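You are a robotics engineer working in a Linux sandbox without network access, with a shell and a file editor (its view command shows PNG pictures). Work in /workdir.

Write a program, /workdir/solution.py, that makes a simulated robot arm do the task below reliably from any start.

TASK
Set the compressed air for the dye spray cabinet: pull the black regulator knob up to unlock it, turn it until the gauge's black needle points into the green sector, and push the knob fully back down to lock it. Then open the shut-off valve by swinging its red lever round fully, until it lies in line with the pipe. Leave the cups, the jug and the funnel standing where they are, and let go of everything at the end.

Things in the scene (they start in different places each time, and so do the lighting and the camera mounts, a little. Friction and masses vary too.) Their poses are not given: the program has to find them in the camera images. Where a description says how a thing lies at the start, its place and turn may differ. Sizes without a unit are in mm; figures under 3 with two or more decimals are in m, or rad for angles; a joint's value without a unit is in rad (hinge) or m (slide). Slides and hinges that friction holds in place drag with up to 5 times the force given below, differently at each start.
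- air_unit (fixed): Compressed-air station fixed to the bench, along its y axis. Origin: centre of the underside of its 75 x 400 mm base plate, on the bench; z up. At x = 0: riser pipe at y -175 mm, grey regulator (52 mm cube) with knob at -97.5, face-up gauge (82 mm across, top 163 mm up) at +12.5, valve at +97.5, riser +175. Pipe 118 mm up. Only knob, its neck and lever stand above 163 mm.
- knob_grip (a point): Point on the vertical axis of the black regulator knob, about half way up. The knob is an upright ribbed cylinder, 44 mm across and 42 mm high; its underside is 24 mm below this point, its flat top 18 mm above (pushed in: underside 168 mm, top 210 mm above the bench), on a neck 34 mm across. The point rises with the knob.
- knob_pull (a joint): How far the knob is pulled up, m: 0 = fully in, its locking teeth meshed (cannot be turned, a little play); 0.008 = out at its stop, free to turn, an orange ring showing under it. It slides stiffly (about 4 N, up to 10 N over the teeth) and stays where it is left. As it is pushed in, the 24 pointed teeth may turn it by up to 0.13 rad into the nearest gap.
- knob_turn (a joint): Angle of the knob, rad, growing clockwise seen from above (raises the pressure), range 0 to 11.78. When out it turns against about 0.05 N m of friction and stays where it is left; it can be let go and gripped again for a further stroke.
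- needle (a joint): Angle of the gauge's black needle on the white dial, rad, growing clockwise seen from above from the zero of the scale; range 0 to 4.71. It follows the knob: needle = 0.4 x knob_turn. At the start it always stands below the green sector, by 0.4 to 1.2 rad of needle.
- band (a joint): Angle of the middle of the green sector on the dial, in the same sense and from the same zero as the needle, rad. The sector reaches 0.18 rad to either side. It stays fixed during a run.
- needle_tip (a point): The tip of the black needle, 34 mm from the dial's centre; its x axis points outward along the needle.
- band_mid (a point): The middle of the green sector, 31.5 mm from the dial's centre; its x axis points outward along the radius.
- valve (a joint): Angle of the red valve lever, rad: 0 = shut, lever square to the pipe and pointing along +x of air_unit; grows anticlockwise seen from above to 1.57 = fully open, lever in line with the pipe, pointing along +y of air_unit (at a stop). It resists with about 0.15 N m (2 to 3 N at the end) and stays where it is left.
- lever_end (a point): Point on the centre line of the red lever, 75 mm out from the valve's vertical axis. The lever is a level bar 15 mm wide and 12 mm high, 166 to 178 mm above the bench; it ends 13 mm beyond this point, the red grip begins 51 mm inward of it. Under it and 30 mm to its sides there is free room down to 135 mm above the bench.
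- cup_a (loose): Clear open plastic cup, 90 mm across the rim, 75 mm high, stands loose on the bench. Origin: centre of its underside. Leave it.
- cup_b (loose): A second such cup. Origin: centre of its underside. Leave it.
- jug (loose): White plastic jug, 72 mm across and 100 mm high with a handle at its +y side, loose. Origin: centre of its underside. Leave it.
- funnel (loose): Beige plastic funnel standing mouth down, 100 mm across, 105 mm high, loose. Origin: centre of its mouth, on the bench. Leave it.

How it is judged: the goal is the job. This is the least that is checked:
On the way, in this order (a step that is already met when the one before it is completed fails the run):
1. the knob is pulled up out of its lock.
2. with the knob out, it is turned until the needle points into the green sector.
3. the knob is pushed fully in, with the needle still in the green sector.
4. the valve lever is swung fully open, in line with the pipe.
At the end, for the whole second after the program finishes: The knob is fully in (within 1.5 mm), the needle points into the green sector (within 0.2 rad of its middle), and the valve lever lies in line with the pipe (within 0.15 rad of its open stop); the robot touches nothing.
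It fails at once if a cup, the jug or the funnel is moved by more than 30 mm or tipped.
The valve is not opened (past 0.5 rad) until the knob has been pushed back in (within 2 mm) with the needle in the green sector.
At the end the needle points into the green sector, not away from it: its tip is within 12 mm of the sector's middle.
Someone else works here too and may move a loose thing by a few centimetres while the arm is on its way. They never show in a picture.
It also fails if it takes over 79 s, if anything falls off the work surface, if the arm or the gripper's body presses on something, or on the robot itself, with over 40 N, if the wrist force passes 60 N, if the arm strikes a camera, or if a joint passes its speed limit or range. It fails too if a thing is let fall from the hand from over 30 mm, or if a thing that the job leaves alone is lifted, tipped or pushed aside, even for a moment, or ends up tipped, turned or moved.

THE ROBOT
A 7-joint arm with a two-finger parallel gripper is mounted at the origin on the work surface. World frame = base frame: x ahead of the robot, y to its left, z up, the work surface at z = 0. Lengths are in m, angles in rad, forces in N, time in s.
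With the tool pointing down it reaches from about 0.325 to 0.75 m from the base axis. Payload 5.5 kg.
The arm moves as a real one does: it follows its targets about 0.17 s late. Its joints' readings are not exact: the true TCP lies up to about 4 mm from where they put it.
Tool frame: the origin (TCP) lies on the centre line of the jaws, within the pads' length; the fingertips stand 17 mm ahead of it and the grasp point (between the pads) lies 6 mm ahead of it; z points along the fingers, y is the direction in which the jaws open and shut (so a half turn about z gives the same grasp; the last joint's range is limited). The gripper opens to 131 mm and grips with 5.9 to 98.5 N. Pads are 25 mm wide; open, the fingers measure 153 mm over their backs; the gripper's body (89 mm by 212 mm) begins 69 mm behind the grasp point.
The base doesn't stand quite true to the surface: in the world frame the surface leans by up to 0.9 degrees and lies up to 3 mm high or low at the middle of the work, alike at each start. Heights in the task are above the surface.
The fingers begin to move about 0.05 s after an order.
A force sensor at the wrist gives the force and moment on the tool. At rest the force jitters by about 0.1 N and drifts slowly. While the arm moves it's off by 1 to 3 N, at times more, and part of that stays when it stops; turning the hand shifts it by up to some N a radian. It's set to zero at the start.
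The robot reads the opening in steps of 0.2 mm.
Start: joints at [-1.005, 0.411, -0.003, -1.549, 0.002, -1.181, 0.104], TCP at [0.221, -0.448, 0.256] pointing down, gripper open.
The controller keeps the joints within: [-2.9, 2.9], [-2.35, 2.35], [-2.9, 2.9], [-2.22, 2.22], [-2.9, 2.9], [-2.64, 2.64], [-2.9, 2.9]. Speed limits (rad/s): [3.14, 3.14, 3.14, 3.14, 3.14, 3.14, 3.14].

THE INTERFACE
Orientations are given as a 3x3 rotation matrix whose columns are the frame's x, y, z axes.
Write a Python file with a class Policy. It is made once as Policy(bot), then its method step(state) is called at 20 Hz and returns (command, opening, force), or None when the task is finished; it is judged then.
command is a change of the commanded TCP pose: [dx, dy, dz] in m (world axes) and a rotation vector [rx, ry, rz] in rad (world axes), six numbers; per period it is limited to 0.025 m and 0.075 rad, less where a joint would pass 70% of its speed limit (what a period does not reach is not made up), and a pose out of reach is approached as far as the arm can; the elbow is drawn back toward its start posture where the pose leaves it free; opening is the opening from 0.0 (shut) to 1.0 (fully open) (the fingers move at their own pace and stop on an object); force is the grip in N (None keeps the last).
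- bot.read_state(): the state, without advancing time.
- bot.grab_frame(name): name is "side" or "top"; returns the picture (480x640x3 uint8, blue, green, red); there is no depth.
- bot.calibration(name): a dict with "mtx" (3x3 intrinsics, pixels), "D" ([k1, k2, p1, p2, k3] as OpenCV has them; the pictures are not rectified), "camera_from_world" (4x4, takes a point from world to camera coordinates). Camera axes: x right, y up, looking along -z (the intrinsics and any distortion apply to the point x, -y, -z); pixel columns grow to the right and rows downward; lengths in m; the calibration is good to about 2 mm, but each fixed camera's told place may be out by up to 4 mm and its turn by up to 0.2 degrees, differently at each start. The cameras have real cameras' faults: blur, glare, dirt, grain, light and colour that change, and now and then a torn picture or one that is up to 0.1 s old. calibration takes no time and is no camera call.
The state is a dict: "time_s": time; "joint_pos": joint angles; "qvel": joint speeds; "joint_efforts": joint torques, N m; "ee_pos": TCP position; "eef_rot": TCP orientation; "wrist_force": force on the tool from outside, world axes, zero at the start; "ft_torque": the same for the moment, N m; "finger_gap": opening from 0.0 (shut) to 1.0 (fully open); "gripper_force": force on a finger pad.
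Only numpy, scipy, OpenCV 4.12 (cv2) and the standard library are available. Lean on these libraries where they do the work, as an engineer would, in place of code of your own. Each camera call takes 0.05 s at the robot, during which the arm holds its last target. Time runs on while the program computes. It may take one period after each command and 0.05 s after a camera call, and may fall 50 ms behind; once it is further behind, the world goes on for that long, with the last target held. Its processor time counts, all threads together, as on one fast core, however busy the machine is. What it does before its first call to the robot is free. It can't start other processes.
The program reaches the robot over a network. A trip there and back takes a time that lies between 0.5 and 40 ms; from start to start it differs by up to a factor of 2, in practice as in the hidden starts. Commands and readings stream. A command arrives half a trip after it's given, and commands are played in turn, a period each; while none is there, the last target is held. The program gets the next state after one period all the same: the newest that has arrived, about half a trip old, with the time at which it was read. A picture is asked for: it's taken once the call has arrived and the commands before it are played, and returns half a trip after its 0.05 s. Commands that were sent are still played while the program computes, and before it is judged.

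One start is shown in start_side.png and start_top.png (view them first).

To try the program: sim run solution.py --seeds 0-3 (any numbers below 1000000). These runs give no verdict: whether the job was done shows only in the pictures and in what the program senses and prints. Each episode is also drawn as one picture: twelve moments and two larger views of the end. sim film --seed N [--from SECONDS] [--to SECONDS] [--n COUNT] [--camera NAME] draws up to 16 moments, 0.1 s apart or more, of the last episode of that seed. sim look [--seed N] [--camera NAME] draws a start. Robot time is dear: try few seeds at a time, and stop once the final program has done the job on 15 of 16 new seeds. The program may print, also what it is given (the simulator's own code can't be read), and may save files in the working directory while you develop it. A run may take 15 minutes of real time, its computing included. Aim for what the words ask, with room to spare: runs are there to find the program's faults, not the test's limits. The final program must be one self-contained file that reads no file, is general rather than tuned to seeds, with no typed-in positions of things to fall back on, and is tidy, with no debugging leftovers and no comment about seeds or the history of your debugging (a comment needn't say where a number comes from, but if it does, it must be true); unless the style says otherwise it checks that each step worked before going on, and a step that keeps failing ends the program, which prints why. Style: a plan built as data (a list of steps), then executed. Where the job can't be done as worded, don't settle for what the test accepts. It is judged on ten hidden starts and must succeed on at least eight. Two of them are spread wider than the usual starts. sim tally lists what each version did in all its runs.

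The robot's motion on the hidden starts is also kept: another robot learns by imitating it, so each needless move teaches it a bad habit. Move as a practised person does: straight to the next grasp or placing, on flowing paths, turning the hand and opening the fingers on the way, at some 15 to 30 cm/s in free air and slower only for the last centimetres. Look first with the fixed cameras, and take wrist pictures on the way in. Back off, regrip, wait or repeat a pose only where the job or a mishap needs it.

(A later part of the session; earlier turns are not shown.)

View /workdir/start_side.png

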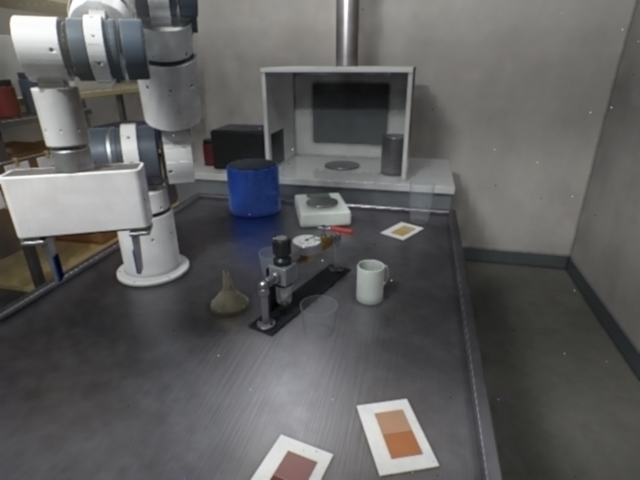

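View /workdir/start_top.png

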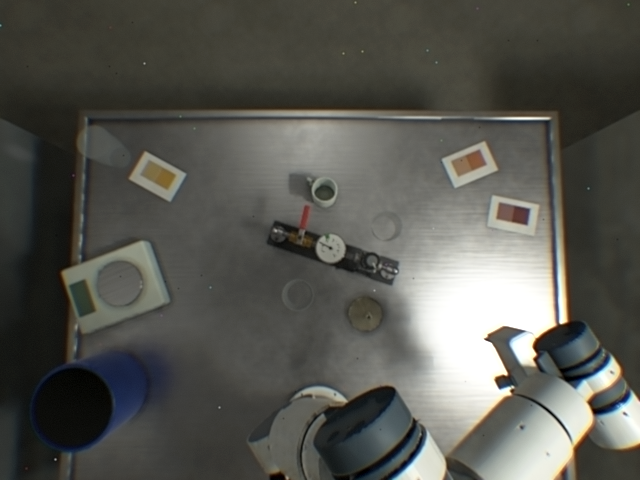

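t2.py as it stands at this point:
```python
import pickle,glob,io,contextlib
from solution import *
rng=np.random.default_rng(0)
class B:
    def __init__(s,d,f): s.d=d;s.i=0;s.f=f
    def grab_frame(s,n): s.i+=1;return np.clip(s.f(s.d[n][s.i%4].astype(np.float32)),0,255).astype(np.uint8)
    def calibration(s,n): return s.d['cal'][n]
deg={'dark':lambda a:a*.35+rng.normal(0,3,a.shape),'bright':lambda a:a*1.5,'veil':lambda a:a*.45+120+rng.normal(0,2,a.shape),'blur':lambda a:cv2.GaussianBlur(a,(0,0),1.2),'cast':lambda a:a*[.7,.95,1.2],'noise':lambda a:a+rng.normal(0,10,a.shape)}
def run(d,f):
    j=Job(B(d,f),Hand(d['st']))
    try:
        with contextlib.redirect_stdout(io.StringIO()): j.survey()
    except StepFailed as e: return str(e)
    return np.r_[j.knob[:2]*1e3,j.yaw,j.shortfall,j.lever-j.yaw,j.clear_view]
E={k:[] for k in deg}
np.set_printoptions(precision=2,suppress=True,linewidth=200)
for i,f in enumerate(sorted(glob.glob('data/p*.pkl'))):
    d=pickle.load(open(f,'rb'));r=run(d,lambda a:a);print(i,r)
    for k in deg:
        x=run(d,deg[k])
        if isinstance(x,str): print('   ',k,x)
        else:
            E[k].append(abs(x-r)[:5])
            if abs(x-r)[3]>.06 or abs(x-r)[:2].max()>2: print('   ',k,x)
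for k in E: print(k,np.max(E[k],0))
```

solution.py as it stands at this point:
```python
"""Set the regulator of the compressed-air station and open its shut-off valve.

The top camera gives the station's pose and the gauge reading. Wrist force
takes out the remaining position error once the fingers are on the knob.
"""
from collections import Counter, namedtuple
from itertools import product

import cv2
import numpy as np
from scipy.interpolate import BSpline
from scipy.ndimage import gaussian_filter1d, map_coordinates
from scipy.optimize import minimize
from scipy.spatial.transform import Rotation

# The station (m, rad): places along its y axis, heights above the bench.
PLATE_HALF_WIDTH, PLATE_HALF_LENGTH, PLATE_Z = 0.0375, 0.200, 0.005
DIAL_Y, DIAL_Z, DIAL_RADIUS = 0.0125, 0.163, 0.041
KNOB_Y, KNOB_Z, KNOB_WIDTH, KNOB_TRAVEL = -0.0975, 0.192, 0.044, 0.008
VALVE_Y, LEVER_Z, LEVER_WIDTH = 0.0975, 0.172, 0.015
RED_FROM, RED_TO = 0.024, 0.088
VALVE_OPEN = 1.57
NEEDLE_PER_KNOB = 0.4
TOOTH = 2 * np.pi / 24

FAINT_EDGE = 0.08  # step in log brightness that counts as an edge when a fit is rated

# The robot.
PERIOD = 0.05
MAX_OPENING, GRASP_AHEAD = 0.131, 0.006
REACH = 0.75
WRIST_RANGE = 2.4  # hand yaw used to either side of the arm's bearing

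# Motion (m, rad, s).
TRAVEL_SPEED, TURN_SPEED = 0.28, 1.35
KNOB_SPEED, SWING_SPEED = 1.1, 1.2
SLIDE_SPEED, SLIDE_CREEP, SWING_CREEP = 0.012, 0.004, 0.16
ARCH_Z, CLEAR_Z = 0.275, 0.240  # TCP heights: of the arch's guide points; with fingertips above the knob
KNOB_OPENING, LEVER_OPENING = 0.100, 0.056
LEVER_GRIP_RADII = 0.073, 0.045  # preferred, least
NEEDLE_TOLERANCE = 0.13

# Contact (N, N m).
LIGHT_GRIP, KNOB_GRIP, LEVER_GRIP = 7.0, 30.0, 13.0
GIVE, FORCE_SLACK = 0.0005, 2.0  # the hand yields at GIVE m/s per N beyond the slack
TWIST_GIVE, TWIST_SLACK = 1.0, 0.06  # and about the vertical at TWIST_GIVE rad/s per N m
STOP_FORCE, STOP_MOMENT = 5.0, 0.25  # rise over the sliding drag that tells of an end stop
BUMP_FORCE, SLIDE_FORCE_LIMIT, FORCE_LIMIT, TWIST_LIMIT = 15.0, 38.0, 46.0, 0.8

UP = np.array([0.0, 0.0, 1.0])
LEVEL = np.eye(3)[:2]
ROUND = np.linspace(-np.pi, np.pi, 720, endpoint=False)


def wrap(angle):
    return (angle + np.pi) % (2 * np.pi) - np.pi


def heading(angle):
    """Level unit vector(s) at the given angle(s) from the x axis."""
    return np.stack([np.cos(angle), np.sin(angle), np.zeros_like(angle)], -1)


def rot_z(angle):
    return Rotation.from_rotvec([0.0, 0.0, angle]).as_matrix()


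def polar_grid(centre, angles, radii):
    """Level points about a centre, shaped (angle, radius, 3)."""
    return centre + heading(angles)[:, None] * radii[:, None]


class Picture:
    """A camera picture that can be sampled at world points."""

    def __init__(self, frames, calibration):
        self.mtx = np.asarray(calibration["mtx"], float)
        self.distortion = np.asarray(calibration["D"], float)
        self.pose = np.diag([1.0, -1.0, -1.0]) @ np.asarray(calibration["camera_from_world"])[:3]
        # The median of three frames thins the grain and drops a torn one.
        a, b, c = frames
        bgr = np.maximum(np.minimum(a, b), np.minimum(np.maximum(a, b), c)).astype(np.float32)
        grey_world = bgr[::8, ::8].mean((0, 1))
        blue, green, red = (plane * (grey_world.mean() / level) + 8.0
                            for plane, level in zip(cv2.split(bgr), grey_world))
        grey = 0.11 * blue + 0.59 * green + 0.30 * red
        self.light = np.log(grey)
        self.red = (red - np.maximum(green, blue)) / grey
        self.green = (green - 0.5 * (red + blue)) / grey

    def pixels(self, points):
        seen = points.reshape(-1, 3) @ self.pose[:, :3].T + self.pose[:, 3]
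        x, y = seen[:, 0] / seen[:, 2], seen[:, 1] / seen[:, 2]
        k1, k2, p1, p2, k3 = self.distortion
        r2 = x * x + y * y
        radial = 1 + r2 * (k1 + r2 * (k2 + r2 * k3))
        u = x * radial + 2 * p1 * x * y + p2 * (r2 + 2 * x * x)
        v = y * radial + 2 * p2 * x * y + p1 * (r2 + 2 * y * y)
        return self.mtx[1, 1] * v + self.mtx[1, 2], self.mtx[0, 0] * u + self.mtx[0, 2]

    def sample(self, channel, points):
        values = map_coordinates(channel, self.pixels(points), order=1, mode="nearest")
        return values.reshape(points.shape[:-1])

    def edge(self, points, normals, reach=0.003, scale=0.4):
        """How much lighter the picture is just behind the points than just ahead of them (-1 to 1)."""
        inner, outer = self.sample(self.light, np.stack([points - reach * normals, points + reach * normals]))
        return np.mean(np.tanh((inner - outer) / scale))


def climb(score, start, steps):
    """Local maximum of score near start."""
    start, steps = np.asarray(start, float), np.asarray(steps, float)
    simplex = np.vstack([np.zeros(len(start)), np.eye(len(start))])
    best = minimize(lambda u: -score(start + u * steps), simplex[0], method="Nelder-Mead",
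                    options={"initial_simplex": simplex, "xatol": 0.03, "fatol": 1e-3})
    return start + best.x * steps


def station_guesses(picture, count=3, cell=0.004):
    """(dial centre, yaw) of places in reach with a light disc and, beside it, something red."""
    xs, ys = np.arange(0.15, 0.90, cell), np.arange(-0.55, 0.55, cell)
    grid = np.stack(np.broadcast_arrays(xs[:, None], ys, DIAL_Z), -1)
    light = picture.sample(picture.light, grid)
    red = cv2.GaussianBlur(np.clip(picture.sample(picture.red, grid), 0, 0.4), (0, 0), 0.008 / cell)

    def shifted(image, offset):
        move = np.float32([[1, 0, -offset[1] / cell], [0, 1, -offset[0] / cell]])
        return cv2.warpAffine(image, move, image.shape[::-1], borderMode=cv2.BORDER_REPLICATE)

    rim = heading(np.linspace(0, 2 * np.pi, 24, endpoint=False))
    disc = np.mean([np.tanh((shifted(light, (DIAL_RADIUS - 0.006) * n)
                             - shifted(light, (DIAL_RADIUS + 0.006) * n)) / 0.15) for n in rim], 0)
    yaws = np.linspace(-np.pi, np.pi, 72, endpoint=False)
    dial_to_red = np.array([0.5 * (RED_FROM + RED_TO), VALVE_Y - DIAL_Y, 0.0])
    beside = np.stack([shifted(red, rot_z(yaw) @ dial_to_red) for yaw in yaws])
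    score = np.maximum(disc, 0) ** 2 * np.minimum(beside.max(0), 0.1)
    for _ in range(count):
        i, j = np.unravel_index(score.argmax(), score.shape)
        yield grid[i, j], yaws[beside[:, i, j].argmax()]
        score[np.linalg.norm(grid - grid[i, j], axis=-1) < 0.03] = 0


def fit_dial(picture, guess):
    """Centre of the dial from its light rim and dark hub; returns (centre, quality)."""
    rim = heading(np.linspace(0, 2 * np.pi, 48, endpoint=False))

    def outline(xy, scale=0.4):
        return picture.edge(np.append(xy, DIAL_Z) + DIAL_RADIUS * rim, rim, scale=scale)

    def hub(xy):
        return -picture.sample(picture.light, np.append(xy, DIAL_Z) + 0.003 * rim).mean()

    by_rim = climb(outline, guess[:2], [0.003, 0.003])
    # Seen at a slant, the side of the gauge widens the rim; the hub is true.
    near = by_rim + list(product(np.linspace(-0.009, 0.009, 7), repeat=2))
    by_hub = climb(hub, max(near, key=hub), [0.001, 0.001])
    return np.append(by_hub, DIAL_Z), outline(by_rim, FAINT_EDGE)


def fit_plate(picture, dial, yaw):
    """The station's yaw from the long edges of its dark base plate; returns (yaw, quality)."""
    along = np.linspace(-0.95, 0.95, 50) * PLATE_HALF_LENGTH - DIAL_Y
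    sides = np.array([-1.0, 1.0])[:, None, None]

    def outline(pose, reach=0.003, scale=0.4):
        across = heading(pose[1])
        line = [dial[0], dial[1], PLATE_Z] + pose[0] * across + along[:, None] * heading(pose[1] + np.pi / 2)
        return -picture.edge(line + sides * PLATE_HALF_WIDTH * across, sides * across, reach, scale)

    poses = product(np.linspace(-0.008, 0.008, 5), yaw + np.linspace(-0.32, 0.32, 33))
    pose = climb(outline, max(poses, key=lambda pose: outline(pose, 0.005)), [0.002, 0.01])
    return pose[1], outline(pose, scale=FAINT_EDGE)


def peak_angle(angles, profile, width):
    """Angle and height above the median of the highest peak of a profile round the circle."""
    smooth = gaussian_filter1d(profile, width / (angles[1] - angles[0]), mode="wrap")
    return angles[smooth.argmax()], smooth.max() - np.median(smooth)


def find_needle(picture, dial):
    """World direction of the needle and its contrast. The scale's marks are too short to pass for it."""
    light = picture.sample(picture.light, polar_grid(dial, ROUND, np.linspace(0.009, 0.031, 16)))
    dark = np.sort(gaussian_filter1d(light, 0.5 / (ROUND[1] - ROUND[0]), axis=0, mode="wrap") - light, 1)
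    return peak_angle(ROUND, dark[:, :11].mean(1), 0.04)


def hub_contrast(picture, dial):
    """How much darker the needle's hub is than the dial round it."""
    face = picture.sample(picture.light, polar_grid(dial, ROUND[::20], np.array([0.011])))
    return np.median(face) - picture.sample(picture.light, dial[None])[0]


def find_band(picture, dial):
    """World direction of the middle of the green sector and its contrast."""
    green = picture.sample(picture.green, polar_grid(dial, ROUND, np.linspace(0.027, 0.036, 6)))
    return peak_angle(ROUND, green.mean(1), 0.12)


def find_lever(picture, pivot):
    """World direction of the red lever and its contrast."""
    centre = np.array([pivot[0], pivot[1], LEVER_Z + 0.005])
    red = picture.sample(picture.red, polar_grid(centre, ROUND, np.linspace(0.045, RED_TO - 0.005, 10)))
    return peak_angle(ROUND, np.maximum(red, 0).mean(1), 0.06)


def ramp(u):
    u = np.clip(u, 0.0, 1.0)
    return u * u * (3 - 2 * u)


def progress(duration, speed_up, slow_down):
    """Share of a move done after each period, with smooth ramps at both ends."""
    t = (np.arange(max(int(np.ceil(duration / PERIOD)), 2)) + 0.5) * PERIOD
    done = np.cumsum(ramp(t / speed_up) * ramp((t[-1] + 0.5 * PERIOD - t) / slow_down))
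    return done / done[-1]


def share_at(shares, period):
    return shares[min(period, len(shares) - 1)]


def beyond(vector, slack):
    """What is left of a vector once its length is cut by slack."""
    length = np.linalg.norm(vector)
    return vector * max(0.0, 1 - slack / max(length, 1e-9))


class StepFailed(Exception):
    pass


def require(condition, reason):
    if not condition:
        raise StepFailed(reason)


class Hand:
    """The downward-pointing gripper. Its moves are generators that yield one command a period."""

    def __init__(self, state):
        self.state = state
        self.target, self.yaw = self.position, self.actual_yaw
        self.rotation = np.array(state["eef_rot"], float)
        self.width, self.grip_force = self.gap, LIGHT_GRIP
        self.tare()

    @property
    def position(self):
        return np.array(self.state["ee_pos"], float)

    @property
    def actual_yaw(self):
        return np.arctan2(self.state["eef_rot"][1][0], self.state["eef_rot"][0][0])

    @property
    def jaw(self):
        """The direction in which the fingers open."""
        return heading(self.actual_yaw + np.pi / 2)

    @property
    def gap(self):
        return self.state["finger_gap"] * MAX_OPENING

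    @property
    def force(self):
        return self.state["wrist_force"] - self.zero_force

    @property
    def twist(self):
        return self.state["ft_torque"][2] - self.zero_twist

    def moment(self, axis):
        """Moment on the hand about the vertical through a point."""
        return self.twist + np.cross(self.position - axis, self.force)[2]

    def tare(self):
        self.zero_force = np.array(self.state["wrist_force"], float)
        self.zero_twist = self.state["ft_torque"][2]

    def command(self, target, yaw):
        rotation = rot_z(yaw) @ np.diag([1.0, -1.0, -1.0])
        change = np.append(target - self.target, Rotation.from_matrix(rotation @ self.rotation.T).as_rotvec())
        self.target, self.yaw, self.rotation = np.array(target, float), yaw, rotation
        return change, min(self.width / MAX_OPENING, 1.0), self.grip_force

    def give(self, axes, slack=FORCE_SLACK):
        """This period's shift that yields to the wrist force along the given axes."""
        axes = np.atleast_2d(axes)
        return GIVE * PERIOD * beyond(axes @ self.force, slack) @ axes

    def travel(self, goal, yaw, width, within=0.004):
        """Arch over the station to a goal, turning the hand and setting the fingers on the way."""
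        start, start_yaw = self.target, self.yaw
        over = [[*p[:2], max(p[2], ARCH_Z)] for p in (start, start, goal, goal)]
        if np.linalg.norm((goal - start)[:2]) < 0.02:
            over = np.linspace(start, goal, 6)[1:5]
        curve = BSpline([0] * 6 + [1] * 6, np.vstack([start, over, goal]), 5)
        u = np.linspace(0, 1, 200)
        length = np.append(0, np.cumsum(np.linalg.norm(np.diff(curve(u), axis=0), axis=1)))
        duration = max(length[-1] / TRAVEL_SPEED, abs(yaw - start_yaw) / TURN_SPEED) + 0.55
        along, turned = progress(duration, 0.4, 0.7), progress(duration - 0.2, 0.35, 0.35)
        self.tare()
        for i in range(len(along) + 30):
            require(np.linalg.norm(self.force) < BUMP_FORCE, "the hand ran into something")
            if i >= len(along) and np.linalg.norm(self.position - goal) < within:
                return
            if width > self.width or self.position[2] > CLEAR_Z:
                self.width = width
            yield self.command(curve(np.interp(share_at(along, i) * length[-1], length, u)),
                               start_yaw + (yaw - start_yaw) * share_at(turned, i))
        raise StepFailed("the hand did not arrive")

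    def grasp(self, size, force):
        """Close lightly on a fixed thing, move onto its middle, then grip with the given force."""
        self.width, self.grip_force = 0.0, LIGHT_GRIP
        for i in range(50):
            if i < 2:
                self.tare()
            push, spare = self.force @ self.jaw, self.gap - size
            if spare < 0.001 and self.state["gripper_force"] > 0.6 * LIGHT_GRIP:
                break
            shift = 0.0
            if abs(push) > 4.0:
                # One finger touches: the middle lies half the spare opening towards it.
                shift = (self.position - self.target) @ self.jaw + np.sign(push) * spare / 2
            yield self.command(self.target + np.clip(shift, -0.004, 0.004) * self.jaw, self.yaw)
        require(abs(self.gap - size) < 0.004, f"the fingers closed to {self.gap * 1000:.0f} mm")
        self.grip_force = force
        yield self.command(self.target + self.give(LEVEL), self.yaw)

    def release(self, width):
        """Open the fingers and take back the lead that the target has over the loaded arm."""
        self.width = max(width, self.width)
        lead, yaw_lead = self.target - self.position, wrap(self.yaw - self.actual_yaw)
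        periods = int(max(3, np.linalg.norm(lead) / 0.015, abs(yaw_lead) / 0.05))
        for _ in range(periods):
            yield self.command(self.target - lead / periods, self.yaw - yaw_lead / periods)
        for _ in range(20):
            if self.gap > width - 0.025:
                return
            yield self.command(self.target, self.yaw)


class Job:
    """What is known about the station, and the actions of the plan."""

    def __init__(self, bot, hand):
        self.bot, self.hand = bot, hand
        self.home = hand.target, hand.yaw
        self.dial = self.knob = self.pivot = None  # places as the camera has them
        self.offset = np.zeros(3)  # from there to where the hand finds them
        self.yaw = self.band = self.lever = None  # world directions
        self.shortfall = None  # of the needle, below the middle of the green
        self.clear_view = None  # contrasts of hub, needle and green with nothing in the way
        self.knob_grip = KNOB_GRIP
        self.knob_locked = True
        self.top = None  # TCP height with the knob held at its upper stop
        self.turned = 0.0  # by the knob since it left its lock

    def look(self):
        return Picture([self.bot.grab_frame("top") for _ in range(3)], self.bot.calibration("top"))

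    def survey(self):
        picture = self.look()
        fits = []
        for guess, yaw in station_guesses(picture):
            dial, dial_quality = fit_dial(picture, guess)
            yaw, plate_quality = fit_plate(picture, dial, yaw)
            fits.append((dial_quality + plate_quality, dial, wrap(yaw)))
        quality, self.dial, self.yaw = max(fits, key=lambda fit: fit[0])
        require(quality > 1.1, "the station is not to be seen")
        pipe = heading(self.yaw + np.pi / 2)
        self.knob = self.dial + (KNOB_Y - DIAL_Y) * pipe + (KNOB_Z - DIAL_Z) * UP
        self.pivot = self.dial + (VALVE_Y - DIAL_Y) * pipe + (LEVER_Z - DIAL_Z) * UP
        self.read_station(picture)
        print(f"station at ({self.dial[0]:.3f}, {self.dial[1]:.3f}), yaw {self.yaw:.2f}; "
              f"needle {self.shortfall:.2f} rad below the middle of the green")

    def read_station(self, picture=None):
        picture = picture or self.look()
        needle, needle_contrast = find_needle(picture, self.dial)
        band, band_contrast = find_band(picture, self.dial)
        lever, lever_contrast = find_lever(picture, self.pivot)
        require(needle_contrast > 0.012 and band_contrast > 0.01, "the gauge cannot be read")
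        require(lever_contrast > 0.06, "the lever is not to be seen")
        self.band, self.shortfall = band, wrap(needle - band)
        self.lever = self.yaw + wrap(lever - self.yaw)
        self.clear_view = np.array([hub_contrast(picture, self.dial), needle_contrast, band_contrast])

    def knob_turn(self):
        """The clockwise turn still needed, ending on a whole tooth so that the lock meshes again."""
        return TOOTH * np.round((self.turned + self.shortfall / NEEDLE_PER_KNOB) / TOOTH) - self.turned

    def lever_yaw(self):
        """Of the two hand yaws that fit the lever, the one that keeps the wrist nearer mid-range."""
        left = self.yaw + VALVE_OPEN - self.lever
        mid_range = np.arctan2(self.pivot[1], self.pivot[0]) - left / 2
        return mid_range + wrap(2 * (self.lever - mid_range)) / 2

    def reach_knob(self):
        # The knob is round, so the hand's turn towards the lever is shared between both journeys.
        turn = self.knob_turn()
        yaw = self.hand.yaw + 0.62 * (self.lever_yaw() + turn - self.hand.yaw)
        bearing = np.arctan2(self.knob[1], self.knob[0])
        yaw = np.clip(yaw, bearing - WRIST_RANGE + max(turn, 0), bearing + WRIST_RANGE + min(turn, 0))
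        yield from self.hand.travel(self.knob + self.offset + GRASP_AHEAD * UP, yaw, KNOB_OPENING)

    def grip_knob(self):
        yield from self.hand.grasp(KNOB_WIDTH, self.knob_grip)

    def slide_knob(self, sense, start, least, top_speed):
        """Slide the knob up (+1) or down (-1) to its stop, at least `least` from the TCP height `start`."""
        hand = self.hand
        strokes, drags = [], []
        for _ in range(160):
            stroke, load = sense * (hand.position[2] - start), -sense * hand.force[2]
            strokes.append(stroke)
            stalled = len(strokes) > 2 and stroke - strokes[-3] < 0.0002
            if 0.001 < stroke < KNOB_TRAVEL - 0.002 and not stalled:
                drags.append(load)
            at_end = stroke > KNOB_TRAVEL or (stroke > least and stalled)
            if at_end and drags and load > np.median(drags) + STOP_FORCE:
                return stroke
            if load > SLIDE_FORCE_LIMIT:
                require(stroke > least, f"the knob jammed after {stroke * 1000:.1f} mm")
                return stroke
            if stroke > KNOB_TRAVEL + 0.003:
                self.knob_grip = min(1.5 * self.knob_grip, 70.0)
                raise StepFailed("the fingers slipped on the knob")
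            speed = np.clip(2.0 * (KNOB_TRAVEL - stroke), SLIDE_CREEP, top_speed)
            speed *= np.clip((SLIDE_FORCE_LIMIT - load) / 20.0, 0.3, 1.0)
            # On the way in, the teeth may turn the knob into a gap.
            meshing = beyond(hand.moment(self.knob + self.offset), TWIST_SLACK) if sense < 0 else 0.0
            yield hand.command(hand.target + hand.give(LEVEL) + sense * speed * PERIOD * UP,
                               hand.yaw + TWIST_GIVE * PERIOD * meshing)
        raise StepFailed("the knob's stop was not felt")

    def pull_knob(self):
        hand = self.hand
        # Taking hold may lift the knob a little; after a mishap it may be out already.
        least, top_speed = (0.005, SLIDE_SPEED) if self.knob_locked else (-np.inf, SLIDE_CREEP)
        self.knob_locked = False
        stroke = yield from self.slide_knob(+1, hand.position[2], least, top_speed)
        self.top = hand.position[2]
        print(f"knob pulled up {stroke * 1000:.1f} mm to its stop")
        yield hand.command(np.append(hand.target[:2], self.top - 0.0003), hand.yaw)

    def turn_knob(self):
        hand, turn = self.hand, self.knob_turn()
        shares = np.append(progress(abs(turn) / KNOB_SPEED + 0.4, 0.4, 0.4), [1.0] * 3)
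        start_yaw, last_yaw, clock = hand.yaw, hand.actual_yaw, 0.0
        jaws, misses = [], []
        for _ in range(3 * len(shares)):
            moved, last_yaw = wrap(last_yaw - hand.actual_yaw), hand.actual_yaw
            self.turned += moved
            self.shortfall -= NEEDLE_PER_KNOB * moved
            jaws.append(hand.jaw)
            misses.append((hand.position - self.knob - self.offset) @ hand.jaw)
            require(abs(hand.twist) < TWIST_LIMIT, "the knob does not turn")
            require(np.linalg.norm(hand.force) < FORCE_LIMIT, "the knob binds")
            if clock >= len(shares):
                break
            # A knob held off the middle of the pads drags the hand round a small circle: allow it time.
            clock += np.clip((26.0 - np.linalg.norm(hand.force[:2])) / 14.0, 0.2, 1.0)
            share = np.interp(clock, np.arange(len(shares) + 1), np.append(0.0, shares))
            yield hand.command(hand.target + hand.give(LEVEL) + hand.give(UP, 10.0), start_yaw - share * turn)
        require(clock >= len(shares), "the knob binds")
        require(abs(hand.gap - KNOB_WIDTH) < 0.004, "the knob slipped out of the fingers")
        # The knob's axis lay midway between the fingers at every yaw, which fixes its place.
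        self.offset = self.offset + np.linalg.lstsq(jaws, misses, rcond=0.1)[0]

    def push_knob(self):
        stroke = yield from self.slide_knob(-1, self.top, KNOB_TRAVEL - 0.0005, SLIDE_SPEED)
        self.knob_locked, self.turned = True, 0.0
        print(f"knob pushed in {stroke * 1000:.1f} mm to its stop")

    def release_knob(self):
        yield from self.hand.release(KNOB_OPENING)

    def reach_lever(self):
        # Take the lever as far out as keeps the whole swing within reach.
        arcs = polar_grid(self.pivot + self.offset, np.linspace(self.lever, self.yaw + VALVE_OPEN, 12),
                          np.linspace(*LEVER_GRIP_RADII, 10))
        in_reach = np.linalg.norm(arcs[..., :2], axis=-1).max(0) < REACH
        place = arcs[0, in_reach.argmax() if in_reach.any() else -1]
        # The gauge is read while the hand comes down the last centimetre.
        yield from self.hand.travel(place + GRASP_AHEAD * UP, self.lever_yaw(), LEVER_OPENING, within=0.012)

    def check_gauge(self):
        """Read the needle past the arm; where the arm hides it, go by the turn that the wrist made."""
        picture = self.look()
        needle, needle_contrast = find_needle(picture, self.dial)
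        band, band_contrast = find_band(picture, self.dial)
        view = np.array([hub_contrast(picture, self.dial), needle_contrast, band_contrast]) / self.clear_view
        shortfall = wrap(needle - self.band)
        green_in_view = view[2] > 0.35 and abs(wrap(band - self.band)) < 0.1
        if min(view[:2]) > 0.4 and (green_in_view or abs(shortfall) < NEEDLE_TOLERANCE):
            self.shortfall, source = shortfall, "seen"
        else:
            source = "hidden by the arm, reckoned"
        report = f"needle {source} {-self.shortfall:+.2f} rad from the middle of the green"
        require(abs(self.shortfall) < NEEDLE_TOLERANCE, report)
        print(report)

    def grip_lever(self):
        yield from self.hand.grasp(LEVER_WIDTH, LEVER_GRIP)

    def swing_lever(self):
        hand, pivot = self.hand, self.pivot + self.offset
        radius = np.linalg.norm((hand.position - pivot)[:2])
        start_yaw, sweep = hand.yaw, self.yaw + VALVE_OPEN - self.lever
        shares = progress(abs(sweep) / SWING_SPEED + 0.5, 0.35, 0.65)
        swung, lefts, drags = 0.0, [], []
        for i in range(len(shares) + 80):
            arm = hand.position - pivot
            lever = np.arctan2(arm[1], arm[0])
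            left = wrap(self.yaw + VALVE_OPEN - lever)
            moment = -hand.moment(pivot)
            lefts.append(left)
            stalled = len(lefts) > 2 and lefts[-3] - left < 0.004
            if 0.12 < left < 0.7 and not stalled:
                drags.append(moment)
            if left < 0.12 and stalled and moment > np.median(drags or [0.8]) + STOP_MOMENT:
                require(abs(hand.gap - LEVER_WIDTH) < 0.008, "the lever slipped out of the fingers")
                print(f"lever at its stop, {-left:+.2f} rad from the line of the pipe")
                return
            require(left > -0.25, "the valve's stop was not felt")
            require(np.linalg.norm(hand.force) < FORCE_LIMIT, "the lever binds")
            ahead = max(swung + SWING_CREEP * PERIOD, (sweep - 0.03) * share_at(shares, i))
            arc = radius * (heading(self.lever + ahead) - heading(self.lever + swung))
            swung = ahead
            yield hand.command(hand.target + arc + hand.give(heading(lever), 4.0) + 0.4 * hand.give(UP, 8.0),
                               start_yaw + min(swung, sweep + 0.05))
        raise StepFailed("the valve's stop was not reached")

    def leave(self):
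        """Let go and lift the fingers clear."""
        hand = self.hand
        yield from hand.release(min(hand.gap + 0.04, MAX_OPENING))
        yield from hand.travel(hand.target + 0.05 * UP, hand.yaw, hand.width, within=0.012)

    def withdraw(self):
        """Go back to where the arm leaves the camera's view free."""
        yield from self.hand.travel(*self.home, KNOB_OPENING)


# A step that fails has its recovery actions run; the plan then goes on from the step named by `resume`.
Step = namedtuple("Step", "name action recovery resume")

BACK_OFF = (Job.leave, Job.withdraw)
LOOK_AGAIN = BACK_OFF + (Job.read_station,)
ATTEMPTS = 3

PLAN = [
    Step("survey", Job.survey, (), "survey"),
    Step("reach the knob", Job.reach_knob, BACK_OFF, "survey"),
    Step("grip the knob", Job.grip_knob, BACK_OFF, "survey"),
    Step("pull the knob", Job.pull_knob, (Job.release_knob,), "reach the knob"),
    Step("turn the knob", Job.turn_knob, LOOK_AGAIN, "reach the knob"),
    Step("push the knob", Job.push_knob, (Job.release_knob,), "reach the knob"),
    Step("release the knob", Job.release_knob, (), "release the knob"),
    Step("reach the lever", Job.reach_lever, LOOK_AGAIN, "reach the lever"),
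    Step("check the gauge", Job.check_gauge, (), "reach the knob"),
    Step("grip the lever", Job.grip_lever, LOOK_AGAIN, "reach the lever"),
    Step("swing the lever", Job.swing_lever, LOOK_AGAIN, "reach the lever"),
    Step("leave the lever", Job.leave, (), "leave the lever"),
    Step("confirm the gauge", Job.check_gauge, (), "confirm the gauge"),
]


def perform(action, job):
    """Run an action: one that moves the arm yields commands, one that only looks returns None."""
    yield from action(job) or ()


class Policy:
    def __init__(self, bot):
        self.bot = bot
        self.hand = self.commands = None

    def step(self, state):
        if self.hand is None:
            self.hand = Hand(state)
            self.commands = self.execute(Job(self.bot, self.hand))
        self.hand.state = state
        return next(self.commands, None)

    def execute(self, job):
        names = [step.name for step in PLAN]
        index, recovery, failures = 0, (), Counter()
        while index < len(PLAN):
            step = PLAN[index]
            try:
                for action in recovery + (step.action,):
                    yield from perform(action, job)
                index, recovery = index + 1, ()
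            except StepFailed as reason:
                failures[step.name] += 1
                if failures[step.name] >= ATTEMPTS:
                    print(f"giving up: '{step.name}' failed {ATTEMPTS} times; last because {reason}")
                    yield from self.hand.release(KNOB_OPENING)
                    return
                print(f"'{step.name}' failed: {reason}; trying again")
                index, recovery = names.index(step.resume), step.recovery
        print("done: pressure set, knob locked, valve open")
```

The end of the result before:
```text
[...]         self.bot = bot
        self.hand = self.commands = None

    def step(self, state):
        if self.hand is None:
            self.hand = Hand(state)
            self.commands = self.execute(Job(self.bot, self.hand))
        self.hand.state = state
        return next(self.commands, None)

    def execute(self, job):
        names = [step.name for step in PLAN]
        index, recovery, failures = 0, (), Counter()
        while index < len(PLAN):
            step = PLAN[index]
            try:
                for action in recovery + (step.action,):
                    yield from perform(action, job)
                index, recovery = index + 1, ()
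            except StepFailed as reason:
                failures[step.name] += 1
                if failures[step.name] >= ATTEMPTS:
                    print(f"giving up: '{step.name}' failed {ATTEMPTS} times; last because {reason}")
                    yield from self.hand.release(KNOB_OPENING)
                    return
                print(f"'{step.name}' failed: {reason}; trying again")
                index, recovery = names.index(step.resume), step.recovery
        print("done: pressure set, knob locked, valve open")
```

```bash
cd /workdir; python3 - <<'E'
s=open('solution.py').read()
a=s.index('    def pixels(');b=s.index('        return values.reshape')
s=s[:a]+'''    def sample(self, channel, points):
        seen = points.reshape(-1, 3) @ self.pose[:, :3].T + self.pose[:, 3]
        pixels, _ = cv2.projectPoints(seen, np.zeros(3), np.zeros(3), self.mtx, self.distortion)
        values = map_coordinates(channel, pixels[:, 0, ::-1].T, order=1, mode="nearest")
'''+s[b:]
s=s.replace('''def peak_angle(angles, profile, width):''','def peak_angle(profile, width):').replace('width / (angles[1] - angles[0])','width / ROUND_STEP').replace('return angles[smooth','return ROUND[smooth').replace('peak_angle(ROUND, ','peak_angle(').replace('0.5 / (ROUND[1] - ROUND[0])','0.5 / ROUND_STEP').replace('ROUND = np.linspace(-np.pi, np.pi, 720, endpoint=False)','ROUND, ROUND_STEP = np.linspace(-np.pi, np.pi, 720, endpoint=False, retstep=True)')
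open('solution.py','w').write(s)
E
python3 t2.py | grep -E '^(0|19|3) '; sim run solution.py --seeds 2000-2007 | grep -v drawn
```

```text
0 [496.35 -64.08   0.06   0.76   0.11   1.05   0.2    0.11]
3 [559.72 -71.55  -0.34   0.8    0.08   0.51   0.14   0.07]
19 [ 631.36 -119.14    0.1     0.79    0.13    0.99    0.21    0.11]
seed 2000: ran (15.76 s, 0.2 s of it while the program computed)
  peaks (forces smoothed over 0.04 s; joint_speed as a share of its limit): {'wrist_N': 22.59, 'joint_speed': 0.32}
  printed:
    station at (0.585, 0.018), yaw 0.03; needle 0.81 rad below the middle of the green
    knob pulled up 8.1 mm to its stop
    knob pushed in 8.4 mm to its stop
    needle seen +0.01 rad from the middle of the green
    lever at its stop, +0.02 rad from the line of the pipe
    needle seen +0.01 rad from the middle of the green
    done: pressure set, knob locked, valve open
seed 2001: ran (15.28 s, 0.17 s of it while the program computed)
  peaks (forces smoothed over 0.04 s; joint_speed as a share of its limit): {'wrist_N': 19.55, 'joint_speed': 0.35}
  printed:
    station at (0.519, -0.160), yaw 0.23; needle 0.79 rad below the middle of the green
    knob pulled up 8.0 mm to its stop
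    knob pushed in 8.4 mm to its stop
    needle seen +0.04 rad from the middle of the green
    lever at its stop, -0.03 rad from the line of the pipe
    needle seen +0.06 rad from the middle of the green
    done: pressure set, knob locked, valve open
seed 2002: ran (15.02 s, 0.16 s of it while the program computed)
  peaks (forces smoothed over 0.04 s; joint_speed as a share of its limit): {'wrist_N': 22.2, 'joint_speed': 0.32}
  printed:
    station at (0.592, 0.117), yaw -0.24; needle 0.48 rad below the middle of the green
    knob pulled up 8.2 mm to its stop
    knob pushed in 8.4 mm to its stop
    needle hidden by the arm, reckoned +0.04 rad from the middle of the green
    lever at its stop, +0.00 rad from the line of the pipe
    needle seen +0.06 rad from the middle of the green
    done: pressure set, knob locked, valve open
seed 2003: ran (15.42 s, 0.16 s of it while the program computed)
  peaks (forces smoothed over 0.04 s; joint_speed as a share of its limit): {'wrist_N': 22.84, 'joint_speed': 0.33}
  printed:
    station at (0.484, 0.072), yaw 0.35; needle 0.86 rad below the middle of the green
    knob pulled up 7.1 mm to its stop
    knob pushed in 8.2 mm to its stop
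    needle seen -0.03 rad from the middle of the green
    lever at its stop, -0.02 rad from the line of the pipe
    needle seen -0.03 rad from the middle of the green
    done: pressure set, knob locked, valve open
seed 2004: ran (15.62 s, 0.17 s of it while the program computed)
  peaks (forces smoothed over 0.04 s; joint_speed as a share of its limit): {'wrist_N': 22.85, 'joint_speed': 0.32}
  printed:
    station at (0.520, -0.030), yaw -0.07; needle 0.93 rad below the middle of the green
    knob pulled up 7.6 mm to its stop
    knob pushed in 8.2 mm to its stop
    needle seen -0.00 rad from the middle of the green
    lever at its stop, -0.01 rad from the line of the pipe
    needle seen -0.00 rad from the middle of the green
    done: pressure set, knob locked, valve open
seed 2005: ran (16.27 s, 0.16 s of it while the program computed)
  peaks (forces smoothed over 0.04 s; joint_speed as a share of its limit): {'wrist_N': 21.39, 'joint_speed': 0.33}
  printed:
    station at (0.628, 0.119), yaw 0.28; needle 0.89 rad below the middle of the green
    knob pulled up 8.0 mm to its stop
    knob pushed in 8.4 mm to its stop
    needle seen +0.03 rad from the middle of the green
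    lever at its stop, +0.00 rad from the line of the pipe
    needle seen +0.03 rad from the middle of the green
    done: pressure set, knob locked, valve open
seed 2006: ran (14.97 s, 0.16 s of it while the program computed)
  peaks (forces smoothed over 0.04 s; joint_speed as a share of its limit): {'wrist_N': 21.5, 'joint_speed': 0.33}
  printed:
    station at (0.473, 0.002), yaw 0.28; needle 0.65 rad below the middle of the green
    knob pulled up 8.3 mm to its stop
    knob pushed in 8.3 mm to its stop
    needle seen -0.00 rad from the middle of the green
    lever at its stop, +0.00 rad from the line of the pipe
    needle seen -0.02 rad from the middle of the green
    done: pressure set, knob locked, valve open
seed 2007: ran (15.21 s, 0.19 s of it while the program computed)
  peaks (forces smoothed over 0.04 s; joint_speed as a share of its limit): {'wrist_N': 23.64, 'joint_speed': 0.33}
  printed:
    station at (0.506, -0.061), yaw 0.12; needle 0.89 rad below the middle of the green
    knob pulled up 8.1 mm to its stop
    knob pushed in 8.4 mm to its stop
    needle seen -0.05 rad from the middle of the green
    lever at its stop, -0.01 rad from the line of the pipe
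    needle seen -0.05 rad from the middle of the green
    done: pressure set, knob locked, valve open
8 run
```

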